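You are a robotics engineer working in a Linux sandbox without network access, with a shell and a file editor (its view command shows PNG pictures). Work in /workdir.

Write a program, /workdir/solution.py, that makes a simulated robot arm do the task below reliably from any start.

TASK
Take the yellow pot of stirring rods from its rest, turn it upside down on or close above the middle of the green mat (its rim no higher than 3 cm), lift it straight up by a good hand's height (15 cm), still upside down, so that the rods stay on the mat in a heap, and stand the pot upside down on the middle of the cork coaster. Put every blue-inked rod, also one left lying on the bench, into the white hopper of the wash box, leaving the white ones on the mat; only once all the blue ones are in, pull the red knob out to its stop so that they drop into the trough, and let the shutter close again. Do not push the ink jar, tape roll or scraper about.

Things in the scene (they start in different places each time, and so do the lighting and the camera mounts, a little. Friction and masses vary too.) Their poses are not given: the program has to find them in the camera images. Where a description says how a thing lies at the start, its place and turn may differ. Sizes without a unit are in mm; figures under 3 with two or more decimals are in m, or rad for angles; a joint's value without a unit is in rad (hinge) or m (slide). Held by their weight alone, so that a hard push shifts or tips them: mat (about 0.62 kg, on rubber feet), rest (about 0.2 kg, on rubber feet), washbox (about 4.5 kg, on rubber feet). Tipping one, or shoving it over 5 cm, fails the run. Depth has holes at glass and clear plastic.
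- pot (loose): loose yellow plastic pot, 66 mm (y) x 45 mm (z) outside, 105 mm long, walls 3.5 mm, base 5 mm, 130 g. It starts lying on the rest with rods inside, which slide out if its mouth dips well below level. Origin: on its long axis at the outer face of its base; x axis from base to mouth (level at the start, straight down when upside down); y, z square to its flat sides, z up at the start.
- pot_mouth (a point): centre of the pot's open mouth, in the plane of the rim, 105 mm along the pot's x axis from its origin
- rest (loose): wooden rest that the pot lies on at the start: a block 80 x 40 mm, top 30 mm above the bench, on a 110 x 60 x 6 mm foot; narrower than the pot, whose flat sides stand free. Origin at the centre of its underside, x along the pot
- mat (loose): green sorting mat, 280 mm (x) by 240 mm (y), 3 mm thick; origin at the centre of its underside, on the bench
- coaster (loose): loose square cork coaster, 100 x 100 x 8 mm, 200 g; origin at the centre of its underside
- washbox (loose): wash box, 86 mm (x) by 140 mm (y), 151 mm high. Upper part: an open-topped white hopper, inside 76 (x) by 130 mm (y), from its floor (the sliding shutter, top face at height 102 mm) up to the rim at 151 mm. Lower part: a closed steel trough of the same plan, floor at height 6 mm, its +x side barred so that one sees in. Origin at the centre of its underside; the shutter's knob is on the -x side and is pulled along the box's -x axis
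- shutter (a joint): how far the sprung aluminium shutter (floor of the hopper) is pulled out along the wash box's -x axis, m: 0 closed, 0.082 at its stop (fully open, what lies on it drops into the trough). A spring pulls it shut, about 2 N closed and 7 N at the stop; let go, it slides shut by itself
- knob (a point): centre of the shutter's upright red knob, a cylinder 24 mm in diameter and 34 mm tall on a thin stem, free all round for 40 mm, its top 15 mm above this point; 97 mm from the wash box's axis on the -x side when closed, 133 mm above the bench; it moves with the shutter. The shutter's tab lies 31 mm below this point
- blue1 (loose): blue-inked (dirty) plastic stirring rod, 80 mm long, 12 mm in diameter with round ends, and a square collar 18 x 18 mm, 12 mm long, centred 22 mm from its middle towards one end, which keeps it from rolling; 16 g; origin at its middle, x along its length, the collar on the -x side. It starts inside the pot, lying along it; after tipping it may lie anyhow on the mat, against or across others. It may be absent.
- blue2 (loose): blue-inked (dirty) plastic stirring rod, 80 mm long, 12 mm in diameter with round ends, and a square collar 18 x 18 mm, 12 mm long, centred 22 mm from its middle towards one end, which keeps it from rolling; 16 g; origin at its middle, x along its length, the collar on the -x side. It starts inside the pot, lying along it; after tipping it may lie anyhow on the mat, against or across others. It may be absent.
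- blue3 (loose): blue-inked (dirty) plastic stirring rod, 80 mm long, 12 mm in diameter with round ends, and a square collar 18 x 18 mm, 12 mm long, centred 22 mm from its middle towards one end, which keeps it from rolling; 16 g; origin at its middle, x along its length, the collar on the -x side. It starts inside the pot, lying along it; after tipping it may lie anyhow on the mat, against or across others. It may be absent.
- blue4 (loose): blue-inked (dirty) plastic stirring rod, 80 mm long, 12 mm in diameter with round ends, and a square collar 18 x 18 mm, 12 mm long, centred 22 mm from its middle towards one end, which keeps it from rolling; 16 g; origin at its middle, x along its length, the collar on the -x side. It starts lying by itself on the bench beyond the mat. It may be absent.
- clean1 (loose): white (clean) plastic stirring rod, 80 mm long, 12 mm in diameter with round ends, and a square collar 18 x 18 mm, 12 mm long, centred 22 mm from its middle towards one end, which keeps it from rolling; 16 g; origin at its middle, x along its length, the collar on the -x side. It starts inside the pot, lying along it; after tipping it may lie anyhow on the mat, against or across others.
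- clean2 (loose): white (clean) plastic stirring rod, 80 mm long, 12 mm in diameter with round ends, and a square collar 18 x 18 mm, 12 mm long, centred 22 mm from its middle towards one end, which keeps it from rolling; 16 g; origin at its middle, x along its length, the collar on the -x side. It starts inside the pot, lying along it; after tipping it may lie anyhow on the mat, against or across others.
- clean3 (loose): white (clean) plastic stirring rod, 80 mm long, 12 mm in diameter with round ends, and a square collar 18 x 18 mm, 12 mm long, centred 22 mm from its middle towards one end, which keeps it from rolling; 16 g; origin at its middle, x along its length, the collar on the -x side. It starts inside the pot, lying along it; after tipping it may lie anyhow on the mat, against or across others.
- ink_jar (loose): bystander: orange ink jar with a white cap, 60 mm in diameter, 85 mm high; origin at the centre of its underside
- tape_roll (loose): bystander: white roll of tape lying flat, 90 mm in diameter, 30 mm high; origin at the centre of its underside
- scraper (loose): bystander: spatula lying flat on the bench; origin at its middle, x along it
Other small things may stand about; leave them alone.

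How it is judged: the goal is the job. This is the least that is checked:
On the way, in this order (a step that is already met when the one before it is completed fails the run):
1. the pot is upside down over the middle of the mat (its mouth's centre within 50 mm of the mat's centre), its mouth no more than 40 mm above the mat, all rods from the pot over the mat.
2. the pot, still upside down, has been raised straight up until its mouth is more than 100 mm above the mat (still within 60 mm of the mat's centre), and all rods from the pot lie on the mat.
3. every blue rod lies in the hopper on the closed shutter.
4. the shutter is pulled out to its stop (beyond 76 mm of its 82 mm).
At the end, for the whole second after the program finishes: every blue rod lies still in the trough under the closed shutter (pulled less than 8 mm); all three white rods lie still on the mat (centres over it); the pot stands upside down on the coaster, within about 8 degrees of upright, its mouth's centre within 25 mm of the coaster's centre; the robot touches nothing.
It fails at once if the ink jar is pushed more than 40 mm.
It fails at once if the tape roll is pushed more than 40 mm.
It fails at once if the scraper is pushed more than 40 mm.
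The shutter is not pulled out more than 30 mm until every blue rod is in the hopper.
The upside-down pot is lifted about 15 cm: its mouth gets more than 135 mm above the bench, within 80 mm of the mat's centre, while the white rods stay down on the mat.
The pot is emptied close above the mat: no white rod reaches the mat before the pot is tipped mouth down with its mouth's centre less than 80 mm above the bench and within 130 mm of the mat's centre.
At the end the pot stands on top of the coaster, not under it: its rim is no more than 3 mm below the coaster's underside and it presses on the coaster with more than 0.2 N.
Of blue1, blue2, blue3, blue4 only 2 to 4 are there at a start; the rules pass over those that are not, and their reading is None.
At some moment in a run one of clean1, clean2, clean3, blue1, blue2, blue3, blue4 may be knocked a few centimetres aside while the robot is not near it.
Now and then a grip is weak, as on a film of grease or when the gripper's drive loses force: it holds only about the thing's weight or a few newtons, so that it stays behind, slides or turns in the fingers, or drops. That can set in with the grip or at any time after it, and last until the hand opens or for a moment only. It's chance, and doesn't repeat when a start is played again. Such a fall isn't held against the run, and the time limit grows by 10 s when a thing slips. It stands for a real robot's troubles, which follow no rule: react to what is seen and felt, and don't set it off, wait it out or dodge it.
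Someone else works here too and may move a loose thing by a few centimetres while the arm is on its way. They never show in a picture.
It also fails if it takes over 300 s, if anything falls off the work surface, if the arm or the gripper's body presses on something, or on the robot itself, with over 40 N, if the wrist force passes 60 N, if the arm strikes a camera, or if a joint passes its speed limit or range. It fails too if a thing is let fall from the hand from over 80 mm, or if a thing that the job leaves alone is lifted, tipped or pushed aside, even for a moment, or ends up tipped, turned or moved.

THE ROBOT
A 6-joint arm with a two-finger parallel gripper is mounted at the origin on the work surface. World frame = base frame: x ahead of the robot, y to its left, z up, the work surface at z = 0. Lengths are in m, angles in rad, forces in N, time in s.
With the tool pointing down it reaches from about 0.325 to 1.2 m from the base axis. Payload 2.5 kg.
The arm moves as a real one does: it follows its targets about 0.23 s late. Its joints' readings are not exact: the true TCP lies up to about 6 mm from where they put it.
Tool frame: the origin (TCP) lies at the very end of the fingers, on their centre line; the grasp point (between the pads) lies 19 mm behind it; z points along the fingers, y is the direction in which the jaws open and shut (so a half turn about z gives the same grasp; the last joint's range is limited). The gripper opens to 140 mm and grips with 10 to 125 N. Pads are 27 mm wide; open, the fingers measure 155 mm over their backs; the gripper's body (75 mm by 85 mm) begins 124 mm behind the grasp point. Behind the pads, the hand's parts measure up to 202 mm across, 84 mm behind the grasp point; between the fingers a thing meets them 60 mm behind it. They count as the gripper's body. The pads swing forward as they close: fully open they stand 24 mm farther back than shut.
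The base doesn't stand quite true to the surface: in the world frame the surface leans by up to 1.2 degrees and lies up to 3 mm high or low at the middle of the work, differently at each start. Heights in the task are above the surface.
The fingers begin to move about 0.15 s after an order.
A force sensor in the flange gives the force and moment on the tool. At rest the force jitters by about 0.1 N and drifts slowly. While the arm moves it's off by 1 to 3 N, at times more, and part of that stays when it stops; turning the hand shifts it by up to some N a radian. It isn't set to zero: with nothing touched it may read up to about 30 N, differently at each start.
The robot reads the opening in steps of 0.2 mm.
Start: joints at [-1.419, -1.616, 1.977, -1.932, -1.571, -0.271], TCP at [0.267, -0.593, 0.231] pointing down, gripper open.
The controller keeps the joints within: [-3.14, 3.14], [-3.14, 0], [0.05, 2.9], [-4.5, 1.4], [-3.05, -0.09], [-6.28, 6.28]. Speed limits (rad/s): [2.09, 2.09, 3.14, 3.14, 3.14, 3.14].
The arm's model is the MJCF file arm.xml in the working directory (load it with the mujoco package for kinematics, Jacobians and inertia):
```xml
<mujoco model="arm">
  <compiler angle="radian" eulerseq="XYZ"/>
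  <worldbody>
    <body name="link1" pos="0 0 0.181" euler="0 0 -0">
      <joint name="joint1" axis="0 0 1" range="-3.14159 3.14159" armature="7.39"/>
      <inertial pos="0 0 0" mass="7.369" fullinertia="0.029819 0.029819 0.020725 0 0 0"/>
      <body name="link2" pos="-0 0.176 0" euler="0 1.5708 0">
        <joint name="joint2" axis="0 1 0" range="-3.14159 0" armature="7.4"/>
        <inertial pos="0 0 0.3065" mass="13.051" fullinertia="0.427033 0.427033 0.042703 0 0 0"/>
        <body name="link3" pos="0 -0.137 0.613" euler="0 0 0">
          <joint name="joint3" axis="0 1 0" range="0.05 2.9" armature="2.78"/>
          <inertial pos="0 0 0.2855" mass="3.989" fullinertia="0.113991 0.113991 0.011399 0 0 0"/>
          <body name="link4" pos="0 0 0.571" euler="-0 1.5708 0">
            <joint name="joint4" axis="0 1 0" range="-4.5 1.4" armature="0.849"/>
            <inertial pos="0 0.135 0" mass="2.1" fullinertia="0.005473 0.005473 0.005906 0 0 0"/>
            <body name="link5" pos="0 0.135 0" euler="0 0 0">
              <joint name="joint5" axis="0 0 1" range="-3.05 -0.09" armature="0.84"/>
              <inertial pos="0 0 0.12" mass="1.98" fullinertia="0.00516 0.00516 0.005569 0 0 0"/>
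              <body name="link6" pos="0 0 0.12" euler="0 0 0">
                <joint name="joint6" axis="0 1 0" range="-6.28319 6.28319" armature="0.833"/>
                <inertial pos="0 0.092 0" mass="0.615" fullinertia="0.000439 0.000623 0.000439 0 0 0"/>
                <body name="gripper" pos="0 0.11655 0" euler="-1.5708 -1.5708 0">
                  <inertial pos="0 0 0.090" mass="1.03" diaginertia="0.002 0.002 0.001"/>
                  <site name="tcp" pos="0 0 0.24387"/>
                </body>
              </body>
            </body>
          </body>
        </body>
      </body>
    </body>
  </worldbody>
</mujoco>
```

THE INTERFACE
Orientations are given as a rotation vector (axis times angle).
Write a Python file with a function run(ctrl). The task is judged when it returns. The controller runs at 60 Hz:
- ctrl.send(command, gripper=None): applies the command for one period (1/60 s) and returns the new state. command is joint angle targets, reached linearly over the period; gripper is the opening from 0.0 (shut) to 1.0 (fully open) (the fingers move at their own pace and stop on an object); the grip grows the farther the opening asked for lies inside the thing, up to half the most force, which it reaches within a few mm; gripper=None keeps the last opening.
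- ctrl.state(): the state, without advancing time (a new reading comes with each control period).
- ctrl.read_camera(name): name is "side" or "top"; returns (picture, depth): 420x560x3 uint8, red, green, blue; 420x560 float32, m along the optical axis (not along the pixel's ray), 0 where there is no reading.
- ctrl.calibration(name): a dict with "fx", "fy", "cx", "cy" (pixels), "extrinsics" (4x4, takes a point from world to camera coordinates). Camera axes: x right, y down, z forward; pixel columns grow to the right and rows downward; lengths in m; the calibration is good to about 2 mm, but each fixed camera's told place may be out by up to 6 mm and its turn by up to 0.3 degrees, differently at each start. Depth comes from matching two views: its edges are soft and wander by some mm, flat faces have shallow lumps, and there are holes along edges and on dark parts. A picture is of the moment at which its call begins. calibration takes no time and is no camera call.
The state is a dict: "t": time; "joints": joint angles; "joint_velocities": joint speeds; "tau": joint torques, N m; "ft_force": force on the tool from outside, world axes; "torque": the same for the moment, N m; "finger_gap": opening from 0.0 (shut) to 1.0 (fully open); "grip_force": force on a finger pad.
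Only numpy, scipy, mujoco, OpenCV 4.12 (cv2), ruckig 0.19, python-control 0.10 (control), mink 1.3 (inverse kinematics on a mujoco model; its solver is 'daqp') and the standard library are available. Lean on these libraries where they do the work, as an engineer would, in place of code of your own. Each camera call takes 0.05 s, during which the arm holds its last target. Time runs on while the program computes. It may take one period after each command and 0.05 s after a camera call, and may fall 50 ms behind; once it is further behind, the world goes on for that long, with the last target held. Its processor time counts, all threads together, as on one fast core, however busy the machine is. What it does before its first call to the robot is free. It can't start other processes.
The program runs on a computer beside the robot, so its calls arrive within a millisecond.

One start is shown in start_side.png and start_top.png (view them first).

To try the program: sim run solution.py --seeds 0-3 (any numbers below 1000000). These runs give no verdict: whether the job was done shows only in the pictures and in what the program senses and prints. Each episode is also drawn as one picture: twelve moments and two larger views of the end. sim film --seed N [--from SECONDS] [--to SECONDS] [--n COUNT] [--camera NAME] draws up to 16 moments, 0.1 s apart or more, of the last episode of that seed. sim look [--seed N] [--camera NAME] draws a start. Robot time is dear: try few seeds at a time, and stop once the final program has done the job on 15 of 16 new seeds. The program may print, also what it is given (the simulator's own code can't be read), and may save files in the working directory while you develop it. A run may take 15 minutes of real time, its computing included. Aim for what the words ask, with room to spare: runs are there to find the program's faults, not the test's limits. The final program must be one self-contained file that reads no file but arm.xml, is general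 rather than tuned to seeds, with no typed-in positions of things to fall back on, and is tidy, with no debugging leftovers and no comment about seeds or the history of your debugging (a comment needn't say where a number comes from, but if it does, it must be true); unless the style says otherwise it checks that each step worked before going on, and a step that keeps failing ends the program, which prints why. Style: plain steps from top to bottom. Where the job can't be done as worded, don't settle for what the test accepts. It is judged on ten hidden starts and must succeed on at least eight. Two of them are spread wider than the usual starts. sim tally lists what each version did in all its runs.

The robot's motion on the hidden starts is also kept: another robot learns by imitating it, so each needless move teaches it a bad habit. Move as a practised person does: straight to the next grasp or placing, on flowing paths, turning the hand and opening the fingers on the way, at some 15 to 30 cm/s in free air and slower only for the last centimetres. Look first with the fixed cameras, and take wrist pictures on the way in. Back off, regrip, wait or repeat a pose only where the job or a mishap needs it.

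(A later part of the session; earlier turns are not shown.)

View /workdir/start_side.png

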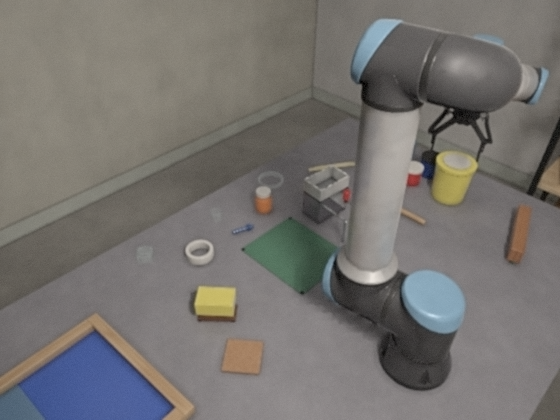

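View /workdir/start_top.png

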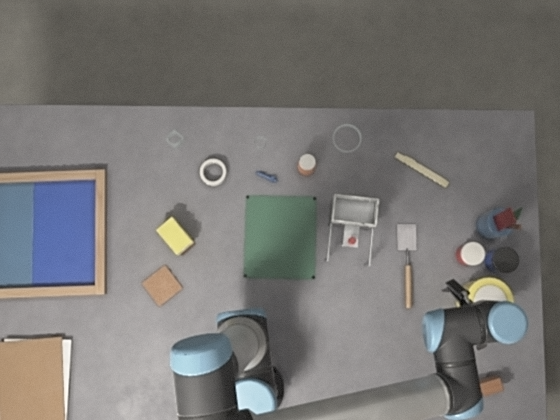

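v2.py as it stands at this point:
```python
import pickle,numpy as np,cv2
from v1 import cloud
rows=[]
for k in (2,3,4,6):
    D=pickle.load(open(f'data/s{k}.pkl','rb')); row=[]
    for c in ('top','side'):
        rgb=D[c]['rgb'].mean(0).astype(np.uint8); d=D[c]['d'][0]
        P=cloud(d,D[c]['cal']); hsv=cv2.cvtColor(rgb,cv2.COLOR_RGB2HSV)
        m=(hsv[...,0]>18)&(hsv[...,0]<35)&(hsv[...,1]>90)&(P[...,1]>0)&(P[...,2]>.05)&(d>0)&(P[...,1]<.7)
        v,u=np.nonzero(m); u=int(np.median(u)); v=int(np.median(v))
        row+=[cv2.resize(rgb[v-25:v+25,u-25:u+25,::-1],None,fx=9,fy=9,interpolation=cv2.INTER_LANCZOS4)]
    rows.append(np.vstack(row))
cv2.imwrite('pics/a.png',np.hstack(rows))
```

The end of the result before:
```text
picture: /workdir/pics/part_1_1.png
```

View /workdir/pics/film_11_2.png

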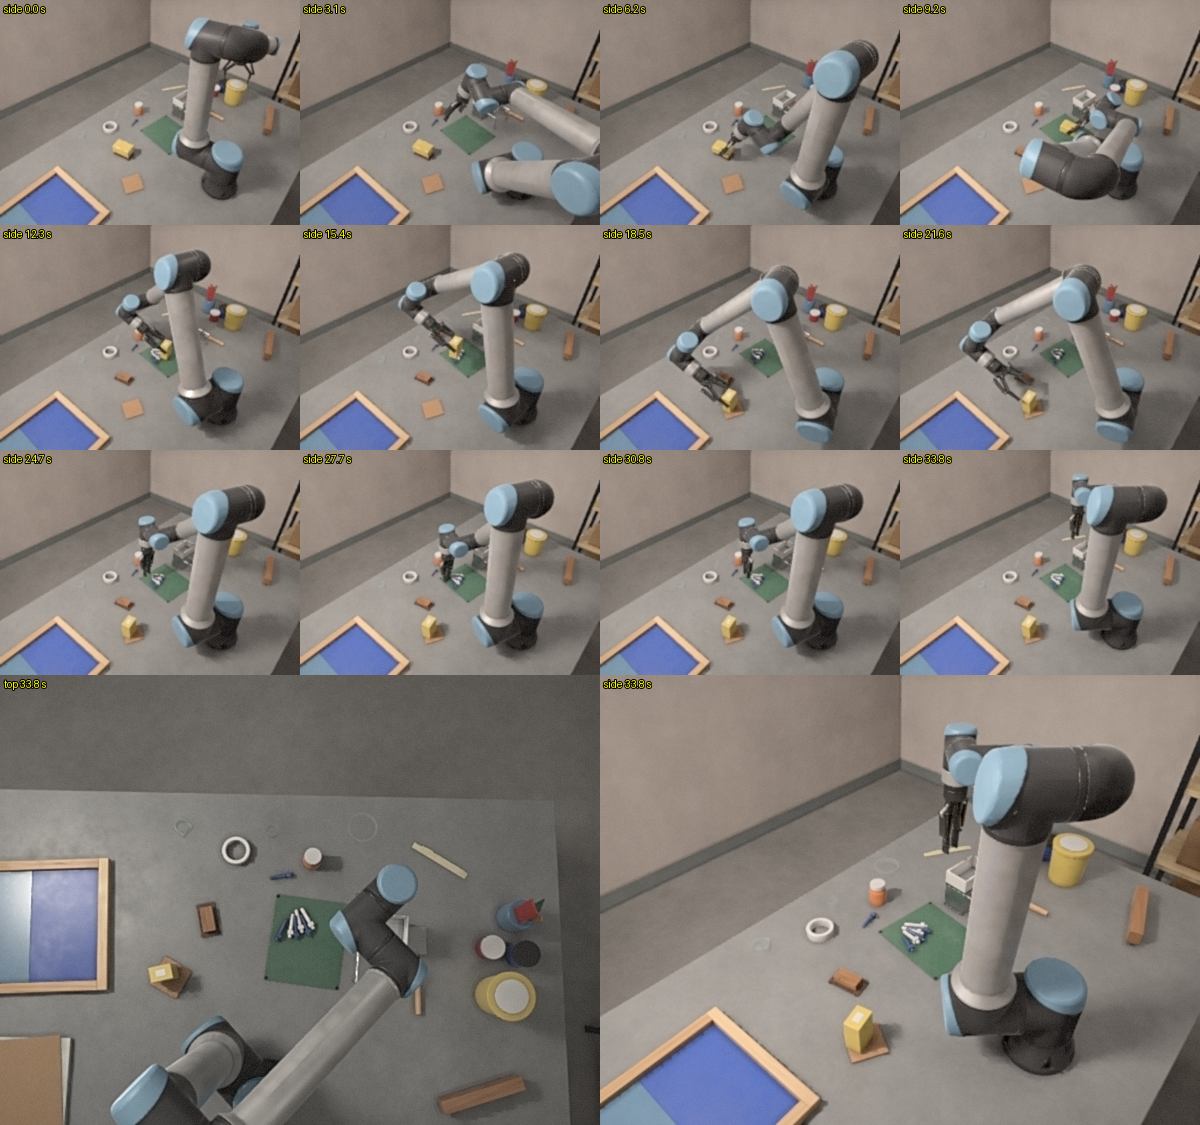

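```bash
cd /workdir; cat > tip.py <<'E'
import numpy as np, mujoco, sys
from multiprocessing import Pool
def build(n,mp,mm):
    rods=''.join(f'<body name="r{i}"><freejoint/><geom type="capsule" size=".006" fromto="-.034 0 0 .034 0 0" mass=".012" friction="{mp}"/><geom type="box" size=".006 .009 .009" pos="-.022 0 0" mass=".004" friction="{mp}"/></body>' for i in range(n))
    W=f'friction="{mp}" mass=".026" type="box"'
    return mujoco.MjModel.from_xml_string(f'''<mujoco><option timestep=".001" cone="elliptic" impratio="5" integrator="implicitfast"/><default><geom solref=".005 1" solimp=".95 .99 .001"/></default><worldbody>
<geom type="plane" size="1 1 1" friction="{mm}"/>
<body name="m" mocap="true"/>
<body name="pot"><freejoint/><inertial pos="-.05 0 0" mass="2" diaginertia=".01 .01 .01"/><geom {W} size=".0025 .033 .0225" pos="-.1025 0 0"/><geom {W} size=".0525 .033 .00175" pos="-.0525 0 .02075"/><geom {W} size=".0525 .033 .00175" pos="-.0525 0 -.02075"/><geom {W} size=".0525 .00175 .0225" pos="-.0525 .03125 0"/><geom {W} size=".0525 .00175 .0225" pos="-.0525 -.03125 0"/></body>
{rods}</worldbody><equality><weld body1="m" body2="pot" solref=".005 1"/></equality></mujoco>''')
def sm(s): s=np.clip(s,0,1); return s*s*(3-2*s)
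def episode(a):
    seed,(lip,end,fwd,T,a0,a1,vl)=a
    r=np.random.default_rng(seed); n=r.integers(5,7); mp=r.uniform(.2,.55); mm=r.uniform(.4,1.)
    m=build(n,mp,mm); d=mujoco.MjData(m)
    def pose(t):
        th=-.1+(np.pi/2+.1)*sm((t-.3)/T)
        u=sm((np.degrees(th)-a0)/(a1-a0))
        z=lip+(end-lip)*sm(th/(np.pi/2))+.0225*np.cos(th)
        z+=np.clip((t-.3-T-.5)*vl,0,.15)
        return np.array([fwd*(u-1),z,th])
    x=pose(0); v=np.zeros(3)
    def setm(x): d.mocap_pos[0]=[x[0],0,x[1]]; d.mocap_quat[0]=[np.cos(x[2]/2),0,np.sin(x[2]/2),0]
    setm(x); d.qpos[:3]=d.mocap_pos[0]; d.qpos[3:7]=d.mocap_quat[0]
    R=np.zeros(9); mujoco.mju_quat2Mat(R,d.qpos[3:7]); R=R.reshape(3,3)
    mode=seed%3
    for i in range(n):
        d.qpos[7+7*i:10+7*i]=d.qpos[:3]+R@[-.057+r.uniform(-.002,.004),(i%3-1)*.0195,-.0098+.0187*(i//3)]
        fl=[i%2,r.integers(2),(i//3)][mode]
        q=np.zeros(4); mujoco.mju_mulQuat(q,d.qpos[3:7],np.array([0.,0,0,1] if fl else [1.,0,0,0])); d.qpos[10+7*i:14+7*i]=q
    F=0; first=None; inside=0
    for k in range(int((.3+T+.5+.15/vl+.8)/.001)):
        t=k*.001; v+=.001*((pose(t)-x)/.0855**2-2*1.04*v/.0855); x=x+.001*v; setm(x); mujoco.mj_step(m,d)
        if k%10==0:
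            f=0
            for i in range(d.ncon):
                if d.contact.geom1[i]==0:
                    c=np.zeros(6); mujoco.mj_contactForce(m,d,i,c); f+=c[0]
                    if first is None: first=np.degrees(x[2])
            F=max(F,f) 
            if k%10==0: F2=f
        if k==int((.3+T+.45)/.001): inside=np.mean([d.qpos[9+7*i]>.03 for i in range(n)]); 
        if k==0: hist=[]
        if k%10==0: hist.append(f)
    F=np.convolve(hist,np.ones(6)/6).max()
    P=d.qpos[7:].reshape(-1,7); rods=[(p[:3].copy(),d.xmat[3+i].reshape(3,3)[:,0].copy()) for i,p in enumerate(P)]
    return F,first,inside,rods
def pts(rod):
    s=np.linspace(-.034,.034,18); return rod[0]+s[:,None]*rod[1], np.where(abs(s+.022)<.008,.0095,.006)
def clear(i,rods):
    best=-1; c,u=rods[i]; e=u[:2]/np.linalg.norm(u[:2]); nrm=np.array([-e[1],e[0]])
    O=[pts(r) for j,r in enumerate(rods) if j!=i]; P=np.vstack([o[0] for o in O]); Rr=np.concatenate([o[1] for o in O])
    for s in np.arange(-.03,.045,.005):
        g=c+s*u; q=P[:,:2]-g[:2]; hw=(.0095 if s<-.002 else .006)+.0075
        dd=np.hypot(np.maximum(abs(q@e)-.0135,0),np.maximum(abs(q@nrm)-hw,0))-Rr
        dd[P[:,2]+Rr<g[2]-.003]=.02
        best=max(best,dd.min())
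    return best
if __name__=='__main__':
  import matplotlib; matplotlib.use('Agg'); import matplotlib.pyplot as plt
  S=eval(sys.argv[1]); N=36; fig,ax=plt.subplots(len(S),10,figsize=(18,1.8*len(S)),squeeze=False)
  with Pool(4) as p:
    for k,st in enumerate(S):
        R=p.map(episode,[(s,st) for s in range(N)])
        F=np.array([r[0] for r in R]); cl=np.array([clear(i,r[3]) for r in R for i in range(len(r[3]))])
        far=np.array([max(np.linalg.norm(x[0][:2]) for x in r[3]) for r in R])
        print(st,'F med %.1f n>8: %d max %.0f'%(np.median(F),(F>8).sum(),F.max()),'first %.0f'%min(r[1] for r in R),'upright %.2f'%np.mean([r[2] for r in R]),'clear>3: %.2f >0: %.2f'%((cl>.003).mean(),(cl>0).mean()),'far med %.3f max %.3f n>.115 %d'%(np.median(far),far.max(),(far>.115).sum()),flush=True)
        for a,r in zip(ax[k],R):
            for j,(c,u) in enumerate(sorted(r[3],key=lambda x:x[0][2])):
                a.plot(*np.array([c-.034*u,c+.034*u])[:,:2].T,lw=5.5,solid_capstyle='round',color=f'C{j}');a.plot(*np.array([c-.028*u,c-.016*u])[:,:2].T,lw=8.5,solid_capstyle='butt',color=f'C{j}')
            a.set_xlim(-.13,.13);a.set_ylim(-.13,.13);a.set_xticks([]);a.set_yticks([])
  plt.tight_layout(pad=.1);plt.savefig('pics/a.png',dpi=90)
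E
time python tip.py "[(.027,.02,0,1.6,10,80,.12),(.008,.02,0,1.6,10,80,.12),(.008,.02,.05,1.6,15,80,.12),(.008,.02,.05,1.,15,80,.12),(.008,.02,.08,1.,10,80,.12),(.008,.012,.08,1.,10,80,.12),(.008,.027,.08,1.4,10,80,.12),(.015,.025,.1,1.,5,80,.12)]"
```

View /workdir/pics/a.png

```text
(0.027, 0.02, 0, 1.6, 10, 80, 0.12) F med 634.7 n>8: 36 max 1121 first 30 upright 0.77 clear>3: 0.58 >0: 0.68 far med 0.069 max 0.625 n>.115 7
(0.008, 0.02, 0, 1.6, 10, 80, 0.12) F med 611.9 n>8: 36 max 1087 first -6 upright 0.80 clear>3: 0.47 >0: 0.60 far med 0.060 max 0.335 n>.115 3
(0.008, 0.02, 0.05, 1.6, 15, 80, 0.12) F med 523.5 n>8: 36 max 744 first -6 upright 0.86 clear>3: 0.66 >0: 0.78 far med 0.065 max 0.112 n>.115 0
(0.008, 0.02, 0.05, 1.0, 15, 80, 0.12) F med 521.4 n>8: 36 max 857 first -6 upright 0.95 clear>3: 0.62 >0: 0.78 far med 0.067 max 0.123 n>.115 1
(0.008, 0.02, 0.08, 1.0, 10, 80, 0.12) F med 523.5 n>8: 36 max 692 first -6 upright 0.96 clear>3: 0.65 >0: 0.77 far med 0.065 max 0.118 n>.115 1
(0.008, 0.012, 0.08, 1.0, 10, 80, 0.12) F med 538.4 n>8: 36 max 1618 first -6 upright 0.99 clear>3: 0.69 >0: 0.78 far med 0.063 max 0.155 n>.115 1
(0.008, 0.027, 0.08, 1.4, 10, 80, 0.12) F med 514.5 n>8: 36 max 571 first -6 upright 0.89 clear>3: 0.58 >0: 0.73 far med 0.064 max 0.082 n>.115 0
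(0.015, 0.025, 0.1, 1.0, 5, 80, 0.12) F med 2.1 n>8: 10 max 217 first 43 upright 0.96 clear>3: 0.62 >0: 0.74 far med 0.060 max 0.083 n>.115 0

real	0m23.371s
user	1m24.874s
sys	0m0.168s
```

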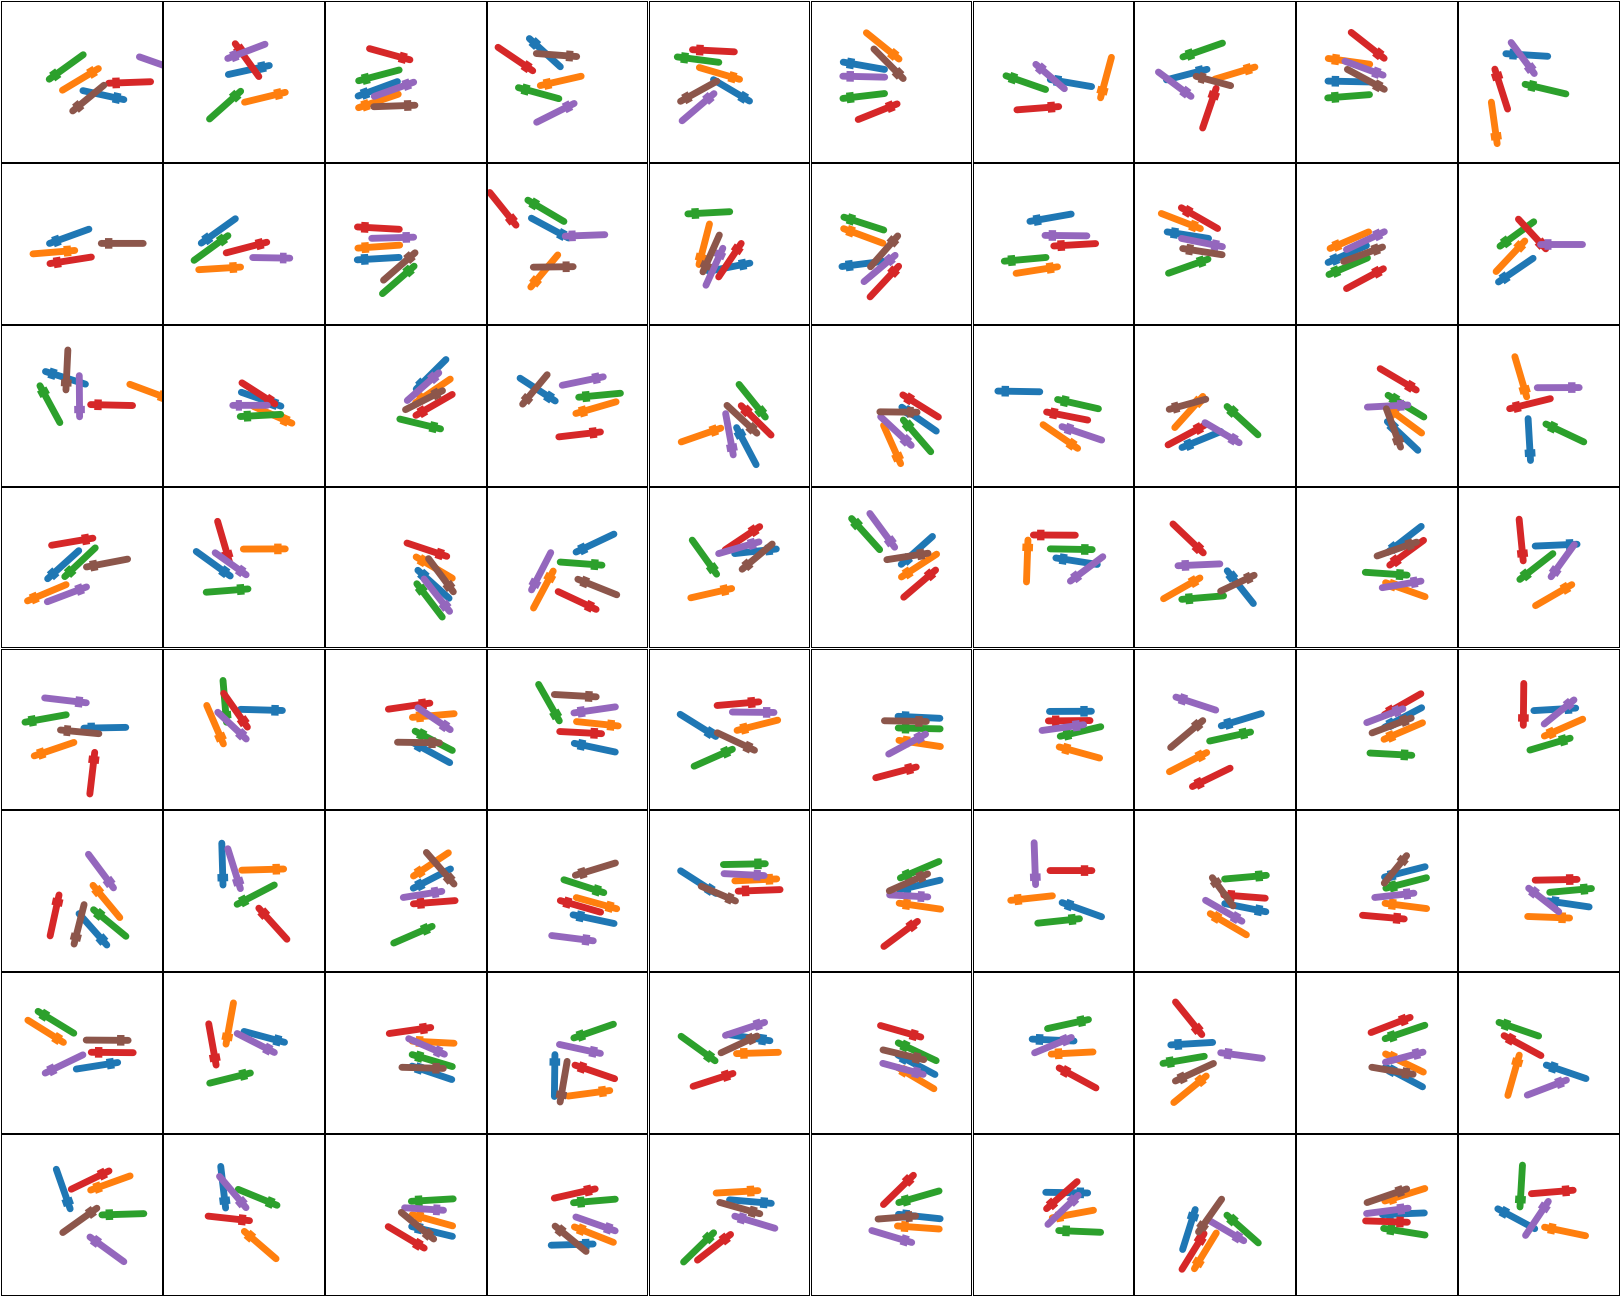

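```bash
cd /workdir; sed -i 's/th=-.1+(np.pi\/2+.1)\*sm/th=(np.pi\/2)*sm/' tip.py; time python tip.py "[(l,e,f,T,a0,a1,.12) for T in (.9,1.3) for l,e in ((.008,.024),(.016,.024)) for f,a0,a1 in ((.05,20,80),(.08,20,80),(.08,0,90),(.12,0,90),(.12,20,90))]"
```

```text
(0.008, 0.024, 0.05, 0.9, 20, 80, 0.12) F med 2.1 n>8: 11 max 132 first 38 upright 0.97 clear>3: 0.69 >0: 0.76 far med 0.065 max 0.094 n>.115 0
(0.008, 0.024, 0.08, 0.9, 20, 80, 0.12) F med 4.9 n>8: 10 max 157 first 39 upright 0.98 clear>3: 0.62 >0: 0.74 far med 0.059 max 0.110 n>.115 0
(0.008, 0.024, 0.08, 0.9, 0, 90, 0.12) F med 4.8 n>8: 12 max 234 first 39 upright 0.97 clear>3: 0.60 >0: 0.73 far med 0.058 max 0.076 n>.115 0
(0.008, 0.024, 0.12, 0.9, 0, 90, 0.12) F med 29.1 n>8: 24 max 386 first 41 upright 0.96 clear>3: 0.55 >0: 0.68 far med 0.056 max 0.081 n>.115 0
(0.008, 0.024, 0.12, 0.9, 20, 90, 0.12) F med 70.7 n>8: 24 max 457 first 41 upright 0.97 clear>3: 0.53 >0: 0.64 far med 0.054 max 0.075 n>.115 0
(0.016, 0.024, 0.05, 0.9, 20, 80, 0.12) F med 2.2 n>8: 14 max 650 first 39 upright 0.96 clear>3: 0.67 >0: 0.76 far med 0.070 max 0.115 n>.115 0
(0.016, 0.024, 0.08, 0.9, 20, 80, 0.12) F med 2.7 n>8: 10 max 172 first 41 upright 0.97 clear>3: 0.65 >0: 0.73 far med 0.061 max 0.101 n>.115 0
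(0.016, 0.024, 0.08, 0.9, 0, 90, 0.12) F med 3.9 n>8: 10 max 368 first 41 upright 0.95 clear>3: 0.65 >0: 0.75 far med 0.061 max 0.099 n>.115 0
(0.016, 0.024, 0.12, 0.9, 0, 90, 0.12) F med 49.0 n>8: 25 max 189 first 42 upright 0.97 clear>3: 0.54 >0: 0.67 far med 0.055 max 0.076 n>.115 0
(0.016, 0.024, 0.12, 0.9, 20, 90, 0.12) F med 67.6 n>8: 24 max 250 first 42 upright 0.97 clear>3: 0.50 >0: 0.64 far med 0.055 max 0.081 n>.115 0
(0.008, 0.024, 0.05, 1.3, 20, 80, 0.12) F med 3.7 n>8: 17 max 463 first 28 upright 0.88 clear>3: 0.65 >0: 0.74 far med 0.064 max 0.096 n>.115 0
(0.008, 0.024, 0.08, 1.3, 20, 80, 0.12) F med 8.1 n>8: 18 max 304 first 29 upright 0.90 clear>3: 0.57 >0: 0.66 far med 0.057 max 0.093 n>.115 0
(0.008, 0.024, 0.08, 1.3, 0, 90, 0.12) F med 4.4 n>8: 14 max 371 first 30 upright 0.89 clear>3: 0.62 >0: 0.69 far med 0.059 max 0.082 n>.115 0
(0.008, 0.024, 0.12, 1.3, 0, 90, 0.12) F med 75.9 n>8: 26 max 358 first 31 upright 0.90 clear>3: 0.58 >0: 0.70 far med 0.056 max 0.087 n>.115 0
(0.008, 0.024, 0.12, 1.3, 20, 90, 0.12) F med 87.5 n>8: 27 max 807 first 29 upright 0.91 clear>3: 0.55 >0: 0.74 far med 0.055 max 0.097 n>.115 0
(0.016, 0.024, 0.05, 1.3, 20, 80, 0.12) F med 3.8 n>8: 17 max 394 first 30 upright 0.90 clear>3: 0.69 >0: 0.80 far med 0.065 max 0.101 n>.115 0
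(0.016, 0.024, 0.08, 1.3, 20, 80, 0.12) F med 4.5 n>8: 13 max 232 first 30 upright 0.92 clear>3: 0.60 >0: 0.71 far med 0.060 max 0.101 n>.115 0
(0.016, 0.024, 0.08, 1.3, 0, 90, 0.12) F med 4.3 n>8: 13 max 444 first 31 upright 0.88 clear>3: 0.65 >0: 0.77 far med 0.056 max 0.076 n>.115 0
(0.016, 0.024, 0.12, 1.3, 0, 90, 0.12) F med 40.8 n>8: 25 max 376 first 32 upright 0.91 clear>3: 0.51 >0: 0.62 far med 0.056 max 0.073 n>.115 0
(0.016, 0.024, 0.12, 1.3, 20, 90, 0.12) F med 56.3 n>8: 25 max 854 first 31 upright 0.93 clear>3: 0.54 >0: 0.63 far med 0.057 max 0.077 n>.115 0

real	1m10.159s
user	4m13.653s
sys	0m0.303s
```

```bash
cd /workdir; cat > tip2.py <<'E'
import numpy as np, mujoco, sys
from multiprocessing import Pool
from scipy.interpolate import PchipInterpolator as PI
from tip import build,clear
import ruckig
def prof(L,v,a):
    p=ruckig.InputParameter(1);p.current_position=[0];p.target_position=[L];p.max_velocity=[v];p.max_acceleration=[a];p.max_jerk=[6.1*a]
    T=ruckig.Trajectory(1);ruckig.Ruckig(1).calculate(p,T);return np.array([T.at_time(t)[0][0] for t in np.arange(0,T.duration,.001)]+[L])
from scipy.signal import lfilter,bilinear
def episode(a):
    seed,(xs,zs,w,acc,vl,full)=a
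    r=np.random.default_rng(seed); n=r.integers(5,7); mp=r.uniform(.2,.55); mm=r.uniform(.4,1.); dz=r.uniform(-.002,.002)
    m=build(n,mp,mm); d=mujoco.MjData(m)
    th=np.r_[np.zeros(100),prof(np.pi/2,w,acc),np.full(450,np.pi/2)]; K=np.linspace(0,np.pi/2,len(xs))
    X=np.c_[PI(K,xs)(th),PI(K,zs)(th)+.0225*np.cos(th)+dz,th]; n1=len(X)
    if full:
        l=prof(.15,vl,.9); l=np.r_[l,np.full(700,.15)]; X=np.r_[X,X[-1]+l[:,None]*[0,1,0]]
    X=X[0]+lfilter(*bilinear([1],[.0855**2,2*1.04*.0855,1],1000),X-X[0],axis=0)
    def setm(x): d.mocap_pos[0]=[x[0],0,x[1]]; d.mocap_quat[0]=[np.cos(x[2]/2),0,np.sin(x[2]/2),0]
    setm(X[0]); d.qpos[:3]=d.mocap_pos[0]; d.qpos[3:7]=d.mocap_quat[0]
    mode=seed%3
    for i in range(n):
        d.qpos[7+7*i:10+7*i]=d.qpos[:3]+[-.057+r.uniform(-.002,.004),(i%3-1)*.0195,-.0098+.0187*(i//3)]
        d.qpos[10+7*i:14+7*i]=[0.,0,0,1] if [i%2,r.integers(2),(i//3)][mode] else [1.,0,0,0]
    first=None;hist=[];c=np.zeros(6)
    for k in range(0,len(X)):
        setm(X[k]); mujoco.mj_step(m,d)
        if k%10==0:
            f=0
            for i in np.nonzero(d.contact.geom1==0)[0]:
                mujoco.mj_contactForce(m,d,i,c); f+=c[0]
                if first is None: first=np.degrees(X[k,2])
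            hist.append(f)
        if k==n1-1: inside=np.mean([d.qpos[9+7*i]>.03 for i in range(n)])
    F=np.convolve(hist,np.ones(6)/6).max()
    P=d.qpos[7:].reshape(-1,7); rods=[(p[:3].copy(),d.xmat[3+i].reshape(3,3)[:,0].copy()) for i,p in enumerate(P)]
    return F,first,inside,rods
def report(p,st,N=72):
    R=p.map(episode,[(s+1000,st) for s in range(N)])
    F=np.array([r[0] for r in R]); cl=np.array([clear(i,r[3]) for r in R for i in range(len(r[3]))])
    far=np.array([max(np.linalg.norm(x[0][:2]) for x in r[3]) for r in R])
    print(np.round(st[0],3),np.round(st[1],3),st[2:5],'F med %.1f n>8: %d max %.0f'%(np.median(F),(F>8).sum(),F.max()),'first %.0f'%min(r[1] for r in R),'upright %.2f'%np.mean([r[2] for r in R]),'clear>3: %.2f >0: %.2f'%((cl>.003).mean(),(cl>0).mean()),'far med %.3f max %.3f'%(np.median(far),far.max()),flush=True)
if __name__=='__main__':
  with Pool(4) as p:
    mu=np.array([.025,.02,.015,.01, .012,.008,.008,.018]); sd=np.array([.015]*4+[.006]*4); r=np.random.default_rng(0)
    mk=lambda v,full=0:(np.r_[-np.cumsum(v[:4][::-1])[::-1],0],np.r_[v[4:],.026],2.,6.,.12,full)
    for g in range(9):
        V=mu+sd*r.normal(size=(24,8)); V[:,4:]=np.clip(V[:,4:],.006,.04); V[:,:4]=np.clip(V[:,:4],-.01,.05)
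        R=p.map(episode,[(g*100+s,mk(v)) for v in V for s in range(18)])
        C=np.array([np.log1p(x[0]/5)+2*(1-x[2]) for x in R]).reshape(24,18).mean(1); b=np.argsort(C)[:6]
        mu=V[b].mean(0); sd=.6*sd+.4*V[b].std(0); print(g,C[b].mean(),mu.round(3),flush=True)
    report(p,mk(mu,1))
E
time python tip2.py
```

```text
0 1.3954129618516564 [0.025 0.02  0.023 0.012 0.012 0.011 0.01  0.023]
1 1.2723071614597952 [0.027 0.014 0.033 0.011 0.014 0.01  0.009 0.028]
2 0.9038235489987101 [0.031 0.011 0.037 0.01  0.016 0.012 0.011 0.028]
3 0.671529412343523 [0.03  0.011 0.035 0.008 0.019 0.012 0.01  0.027]
4 0.8811811168034454 [0.03  0.01  0.038 0.009 0.02  0.011 0.011 0.029]
5 0.8052298058550286 [0.029 0.011 0.039 0.01  0.017 0.011 0.013 0.03 ]
6 0.7988806638654328 [0.024 0.008 0.039 0.008 0.016 0.009 0.012 0.031]
7 0.49175640977140045 [0.025 0.009 0.042 0.006 0.015 0.009 0.013 0.029]
8 0.836503503771152 [0.017 0.007 0.043 0.006 0.02  0.008 0.016 0.031]
[-0.073 -0.056 -0.048 -0.006  0.   ] [0.02  0.008 0.016 0.031 0.026] (2.0, 6.0, 0.12) F med 1.9 n>8: 14 max 453 first 30 upright 0.95 clear>3: 0.67 >0: 0.79 far med 0.060 max 0.093

real	2m48.094s
user	10m33.415s
sys	0m0.509s
```

```bash
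cd /workdir; cat > tip3.py <<'E'
import tip2,numpy as np,matplotlib; matplotlib.use('Agg'); import matplotlib.pyplot as plt, inspect
src=inspect.getsource(tip2.episode).replace("hist.append(f)","hist.append(f); LOG.append((f,X[k].copy(),[(d.xpos[3+i].copy(),d.xmat[3+i].reshape(3,3)[:,0].copy()) for i in range(n)],mp,mm))")
tip2.LOG=[]; exec(src,tip2.__dict__)
st=([-0.073,-0.056,-0.048,-0.006,0],[0.02,0.008,0.016,0.031,0.026],2.,6.,.12,0)
fig,ax=plt.subplots(6,5,figsize=(16,14)); row=0
for s in range(1000,1072):
    tip2.LOG.clear(); F=tip2.episode((s,st))[0]; L=tip2.LOG
    if F>8:
        f=np.convolve([l[0] for l in L],np.ones(6)/6,'same'); k=np.argmax(f>8); print(s%3,round(F),np.degrees(L[k][1][2]).round(),np.round(L[0][3:],2))
        if row<6:
            for a,j in zip(ax[row],(k-30,k-20,k-10,k,k+10)):
                _,x,rods,_,_=L[min(j,len(L)-1)]; c,sn=np.cos(x[2]),np.sin(x[2])
                B=np.array([[0,.019],[-.1,.019],[-.1,-.019],[0,-.019]])@np.array([[c,-sn],[sn,c]])+x[:2]; a.plot(*B.T,'k')
                for i,(p,u) in enumerate(rods):
                    a.plot(*np.array([p-.034*u,p+.034*u])[:,::2].T,lw=12,solid_capstyle='round',color=f'C{i}',alpha=.4);a.plot(*np.array([p-.028*u,p-.016*u])[:,::2].T,lw=18,solid_capstyle='butt',color=f'C{i}',alpha=.4)
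                a.set_aspect(1);a.set_xlim(-.14,.06);a.set_ylim(0,.14)
            row+=1
plt.tight_layout();plt.savefig('pics/a.png',dpi=80)
E
python tip3.py
```

View /workdir/pics/a.png

```text
2 518 76.0 [0.21 0.51]
2 820 74.0 [0.25 0.48]
0 195 79.0 [0.48 0.53]
1 168 80.0 [0.47 0.54]
1 124 82.0 [0.36 0.92]
1 56 87.0 [0.23 0.99]
1 57 89.0 [0.29 0.62]
1 37 89.0 [0.4  0.74]
0 170 83.0 [0.49 0.43]
1 14 66.0 [0.51 0.95]
0 105 81.0 [0.5  0.42]
1 12 89.0 [0.27 0.52]
0 134 81.0 [0.24 0.68]
1 325 77.0 [0.37 0.6 ]
0 49 85.0 [0.31 0.66]
1 196 80.0 [0.48 0.58]
1 130 82.0 [0.52 0.5 ]
```

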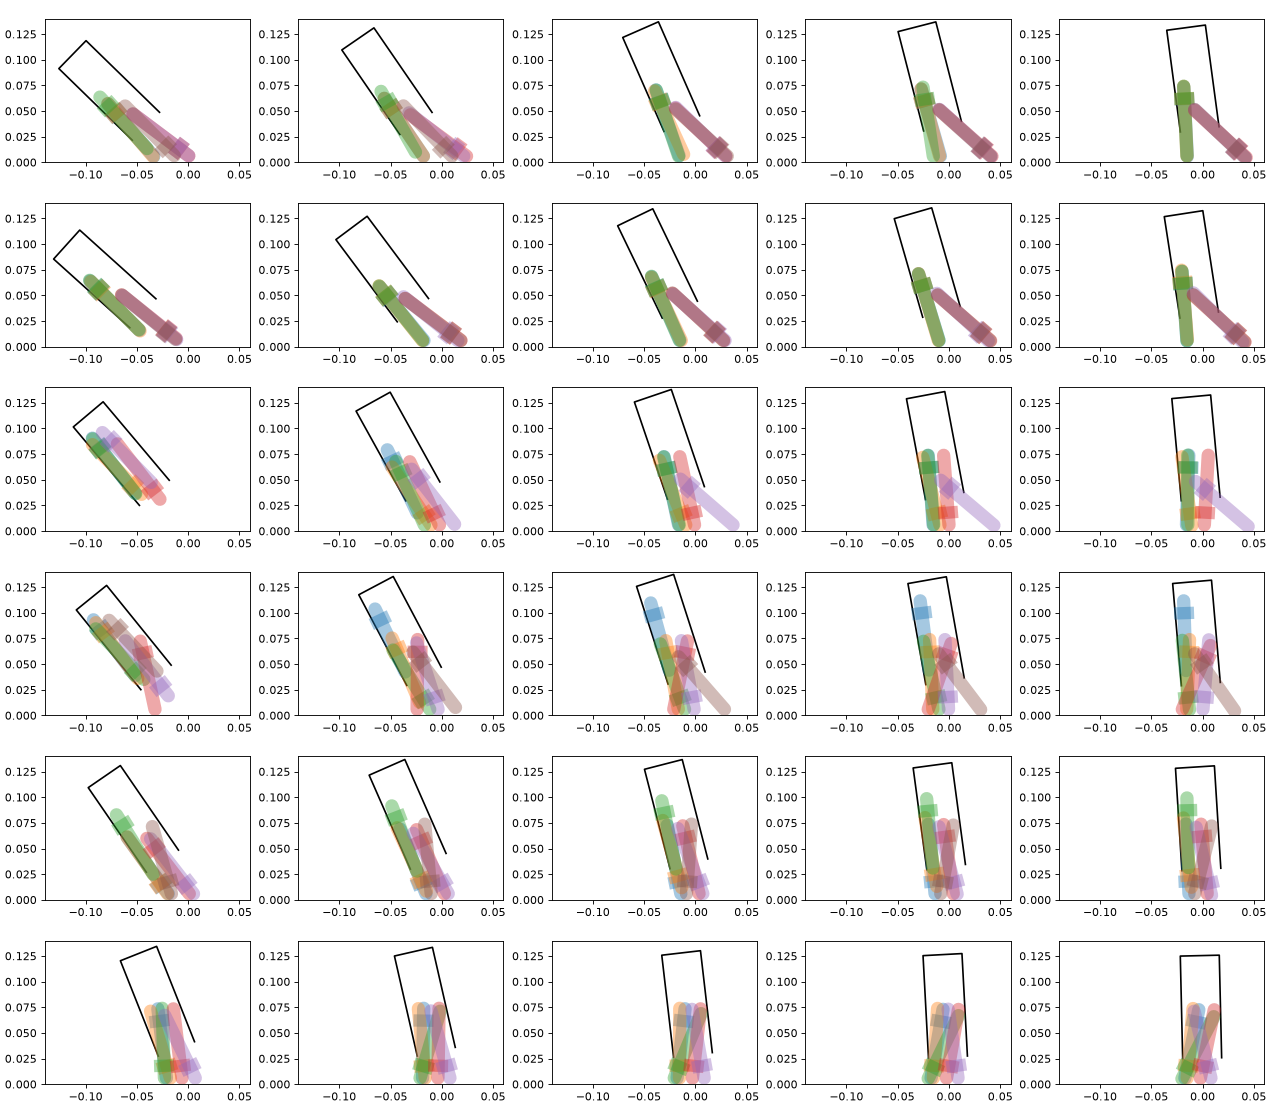

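```bash
cd /workdir; python - <<'E'
s=open('tip.py').read()
s=s.replace('diaginertia=".01 .01 .01"/><geom','diaginertia=".05 .05 .05"/><body name="p2"><joint axis="0 1 0" pos="-.068 0 0" frictionloss=".45" solimpfriction=".999 .9999 .001" solreffriction=".003 1" armature="1e-4"/><geom').replace('-.03125 0"/></body>','-.03125 0"/></body></body>')
open('tip.py','w').write(s)
s=open('tip2.py').read()
for a,b in (('7+7*i:10+7*i','8+7*i:11+7*i'),('10+7*i:14+7*i','11+7*i:15+7*i'),('qpos[9+7*i]','qpos[10+7*i]'),('qpos[7:]','qpos[8:]'),('xmat[3+i]','xmat[4+i]'),('first,inside,rods','first,inside,rods,np.degrees(abs(d.qpos[7]))'),("'first %.0f'","'twist>3: %d max %.0f'%(sum(r[4]>3 for r in R),max(r[4] for r in R)),'first %.0f'"),
 ('V[:,:4],-.01','V[:,:4],-.03'),('np.log1p(x[0]/5)','np.log1p(x[0]/5)+x[4]/10'),('[.025,.02,.015,.01, .012,.008,.008,.018]','[.01,.02,.03,.01, .012,.006,.006,.015]'),('V[:,4:],.006','V[:,4:],.005'),('np.r_[v[4:],.026]','np.r_[v[4:8],v[8]]'),('.015]); sd','.015,.022]); sd'),('[.006]*4','[.006]*5'),('(24,8)','(24,9)'),('; V[:,:4]=np.clip','; V[:,8]=np.minimum(V[:,8],.026); V[:,:4]=np.clip'),('2.,6.,.12','2.1,7.,.12'),('range(18)','range(24)'),('(24,18)','(24,24)')):
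    assert a in s,a; s=s.replace(a,b)
s+='''    for vl in (.06,.25): report(p,mk(mu,1)[:4]+(vl,1))
'''
open('tip2.py','w').write(s)
E
time python tip2.py
```

```text
0 0.7206955784206713 [-0.003  0.03   0.038  0.022  0.013  0.008  0.006  0.012  0.025]
1 0.5837710704359784 [-0.007  0.028  0.04   0.024  0.011  0.007  0.007  0.008  0.024]
2 0.42251541159571243 [-0.002  0.032  0.048  0.023  0.015  0.006  0.006  0.01   0.025]
3 0.2931019835200917 [-0.002  0.033  0.05   0.019  0.015  0.007  0.006  0.008  0.025]
4 0.4723601516061506 [-0.005  0.029  0.047  0.013  0.016  0.007  0.006  0.01   0.026]
5 0.4373075374027156 [-0.013  0.03   0.049  0.013  0.015  0.007  0.006  0.01   0.025]
6 0.43310121742992297 [-0.015  0.032  0.049  0.016  0.016  0.007  0.006  0.01   0.025]
7 0.3298833928665542 [-0.017  0.028  0.05   0.02   0.016  0.006  0.006  0.009  0.026]
8 0.36399267156577036 [-0.019  0.032  0.048  0.02   0.015  0.007  0.005  0.009  0.026]
[-0.081 -0.1   -0.068 -0.02   0.   ] [0.015 0.007 0.005 0.009 0.026] (2.1, 7.0, 0.12) F med 1.6 n>8: 6 max 42 twist>3: 0 max 2 first 34 upright 1.00 clear>3: 0.55 >0: 0.67 far med 0.056 max 0.090
[-0.081 -0.1   -0.068 -0.02   0.   ] [0.015 0.007 0.005 0.009 0.026] (2.1, 7.0, 0.06) F med 1.5 n>8: 6 max 42 twist>3: 0 max 2 first 34 upright 1.00 clear>3: 0.62 >0: 0.72 far med 0.058 max 0.103
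[-0.081 -0.1   -0.068 -0.02   0.   ] [0.015 0.007 0.005 0.009 0.026] (2.1, 7.0, 0.25) F med 1.6 n>8: 6 max 42 twist>3: 0 max 2 first 34 upright 1.00 clear>3: 0.51 >0: 0.68 far med 0.054 max 0.110

real	4m21.219s
user	16m37.059s
sys	0m0.548s
```

```bash
cd /workdir; cat > tip4.py <<'E'
from tip2 import *
from tip import sm
def mk(F,a0,a1,lip,end,b0,vl,w=2.1):
    K=np.linspace(0,90,19)
    return (F*(sm((K-a0)/(a1-a0))-1), lip+(end-lip)*sm((K-b0)/(90-b0))+.02*(1-sm(K/30)),w,7.,vl,1)
import io,contextlib
if __name__=='__main__':
  with Pool(4) as p:
    for a in [(.1,15,85,.006,.026,60,.1),(.08,15,85,.006,.026,60,.1),(.06,15,85,.006,.026,60,.1),(.06,25,80,.006,.026,60,.1),(.08,25,80,.006,.026,60,.1),(.07,20,70,.006,.026,60,.1),(.05,20,70,.006,.026,60,.1),(.07,20,80,.009,.026,60,.1),(.07,20,80,.004,.026,60,.1),(.07,20,80,.006,.016,60,.1),(.07,20,80,.006,.026,70,.1),(.07,20,80,.006,.026,60,.1,1.6)]:
        f=io.StringIO()
        with contextlib.redirect_stdout(f): report(p,mk(*a),120)
        print(a,f.getvalue().split(')')[-1],end='',flush=True)
E
time python tip4.py
```

```text
(0.1, 15, 85, 0.006, 0.026, 60, 0.1)  F med 1.6 n>8: 11 max 18 twist>3: 5 max 14 first 30 upright 1.00 clear>3: 0.60 >0: 0.70 far med 0.056 max 0.092
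(0.08, 15, 85, 0.006, 0.026, 60, 0.1)  F med 1.5 n>8: 12 max 14 twist>3: 5 max 12 first 30 upright 0.99 clear>3: 0.59 >0: 0.73 far med 0.057 max 0.084
(0.06, 15, 85, 0.006, 0.026, 60, 0.1)  F med 1.7 n>8: 28 max 31 twist>3: 10 max 15 first 29 upright 1.00 clear>3: 0.66 >0: 0.78 far med 0.058 max 0.111
(0.06, 25, 80, 0.006, 0.026, 60, 0.1)  F med 1.6 n>8: 21 max 20 twist>3: 9 max 16 first 28 upright 0.99 clear>3: 0.65 >0: 0.75 far med 0.058 max 0.105
(0.08, 25, 80, 0.006, 0.026, 60, 0.1)  F med 1.6 n>8: 11 max 17 twist>3: 4 max 14 first 28 upright 1.00 clear>3: 0.63 >0: 0.74 far med 0.057 max 0.094
(0.07, 20, 70, 0.006, 0.026, 60, 0.1)  F med 1.7 n>8: 32 max 23 twist>3: 22 max 19 first 30 upright 0.99 clear>3: 0.70 >0: 0.80 far med 0.063 max 0.109
(0.05, 20, 70, 0.006, 0.026, 60, 0.1)  F med 1.8 n>8: 38 max 22 twist>3: 33 max 18 first 29 upright 0.99 clear>3: 0.69 >0: 0.78 far med 0.064 max 0.092
(0.07, 20, 80, 0.009, 0.026, 60, 0.1)  F med 1.7 n>8: 31 max 54 twist>3: 15 max 19 first 29 upright 0.99 clear>3: 0.63 >0: 0.73 far med 0.059 max 0.126
(0.07, 20, 80, 0.004, 0.026, 60, 0.1)  F med 1.5 n>8: 10 max 11 twist>3: 0 max 3 first 28 upright 1.00 clear>3: 0.63 >0: 0.75 far med 0.058 max 0.099
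(0.07, 20, 80, 0.006, 0.016, 60, 0.1)  F med 1.7 n>8: 23 max 266 twist>3: 15 max 26 first 29 upright 1.00 clear>3: 0.63 >0: 0.74 far med 0.059 max 0.114
(0.07, 20, 80, 0.006, 0.026, 70, 0.1)  F med 1.6 n>8: 18 max 27 twist>3: 6 max 5 first 29 upright 1.00 clear>3: 0.59 >0: 0.73 far med 0.059 max 0.089
(0.07, 20, 80, 0.006, 0.026, 60, 0.1, 1.6)  F med 1.6 n>8: 32 max 56 twist>3: 10 max 15 first 25 upright 0.99 clear>3: 0.65 >0: 0.77 far med 0.059 max 0.090

real	1m54.528s
user	6m55.172s
sys	0m0.352s
```

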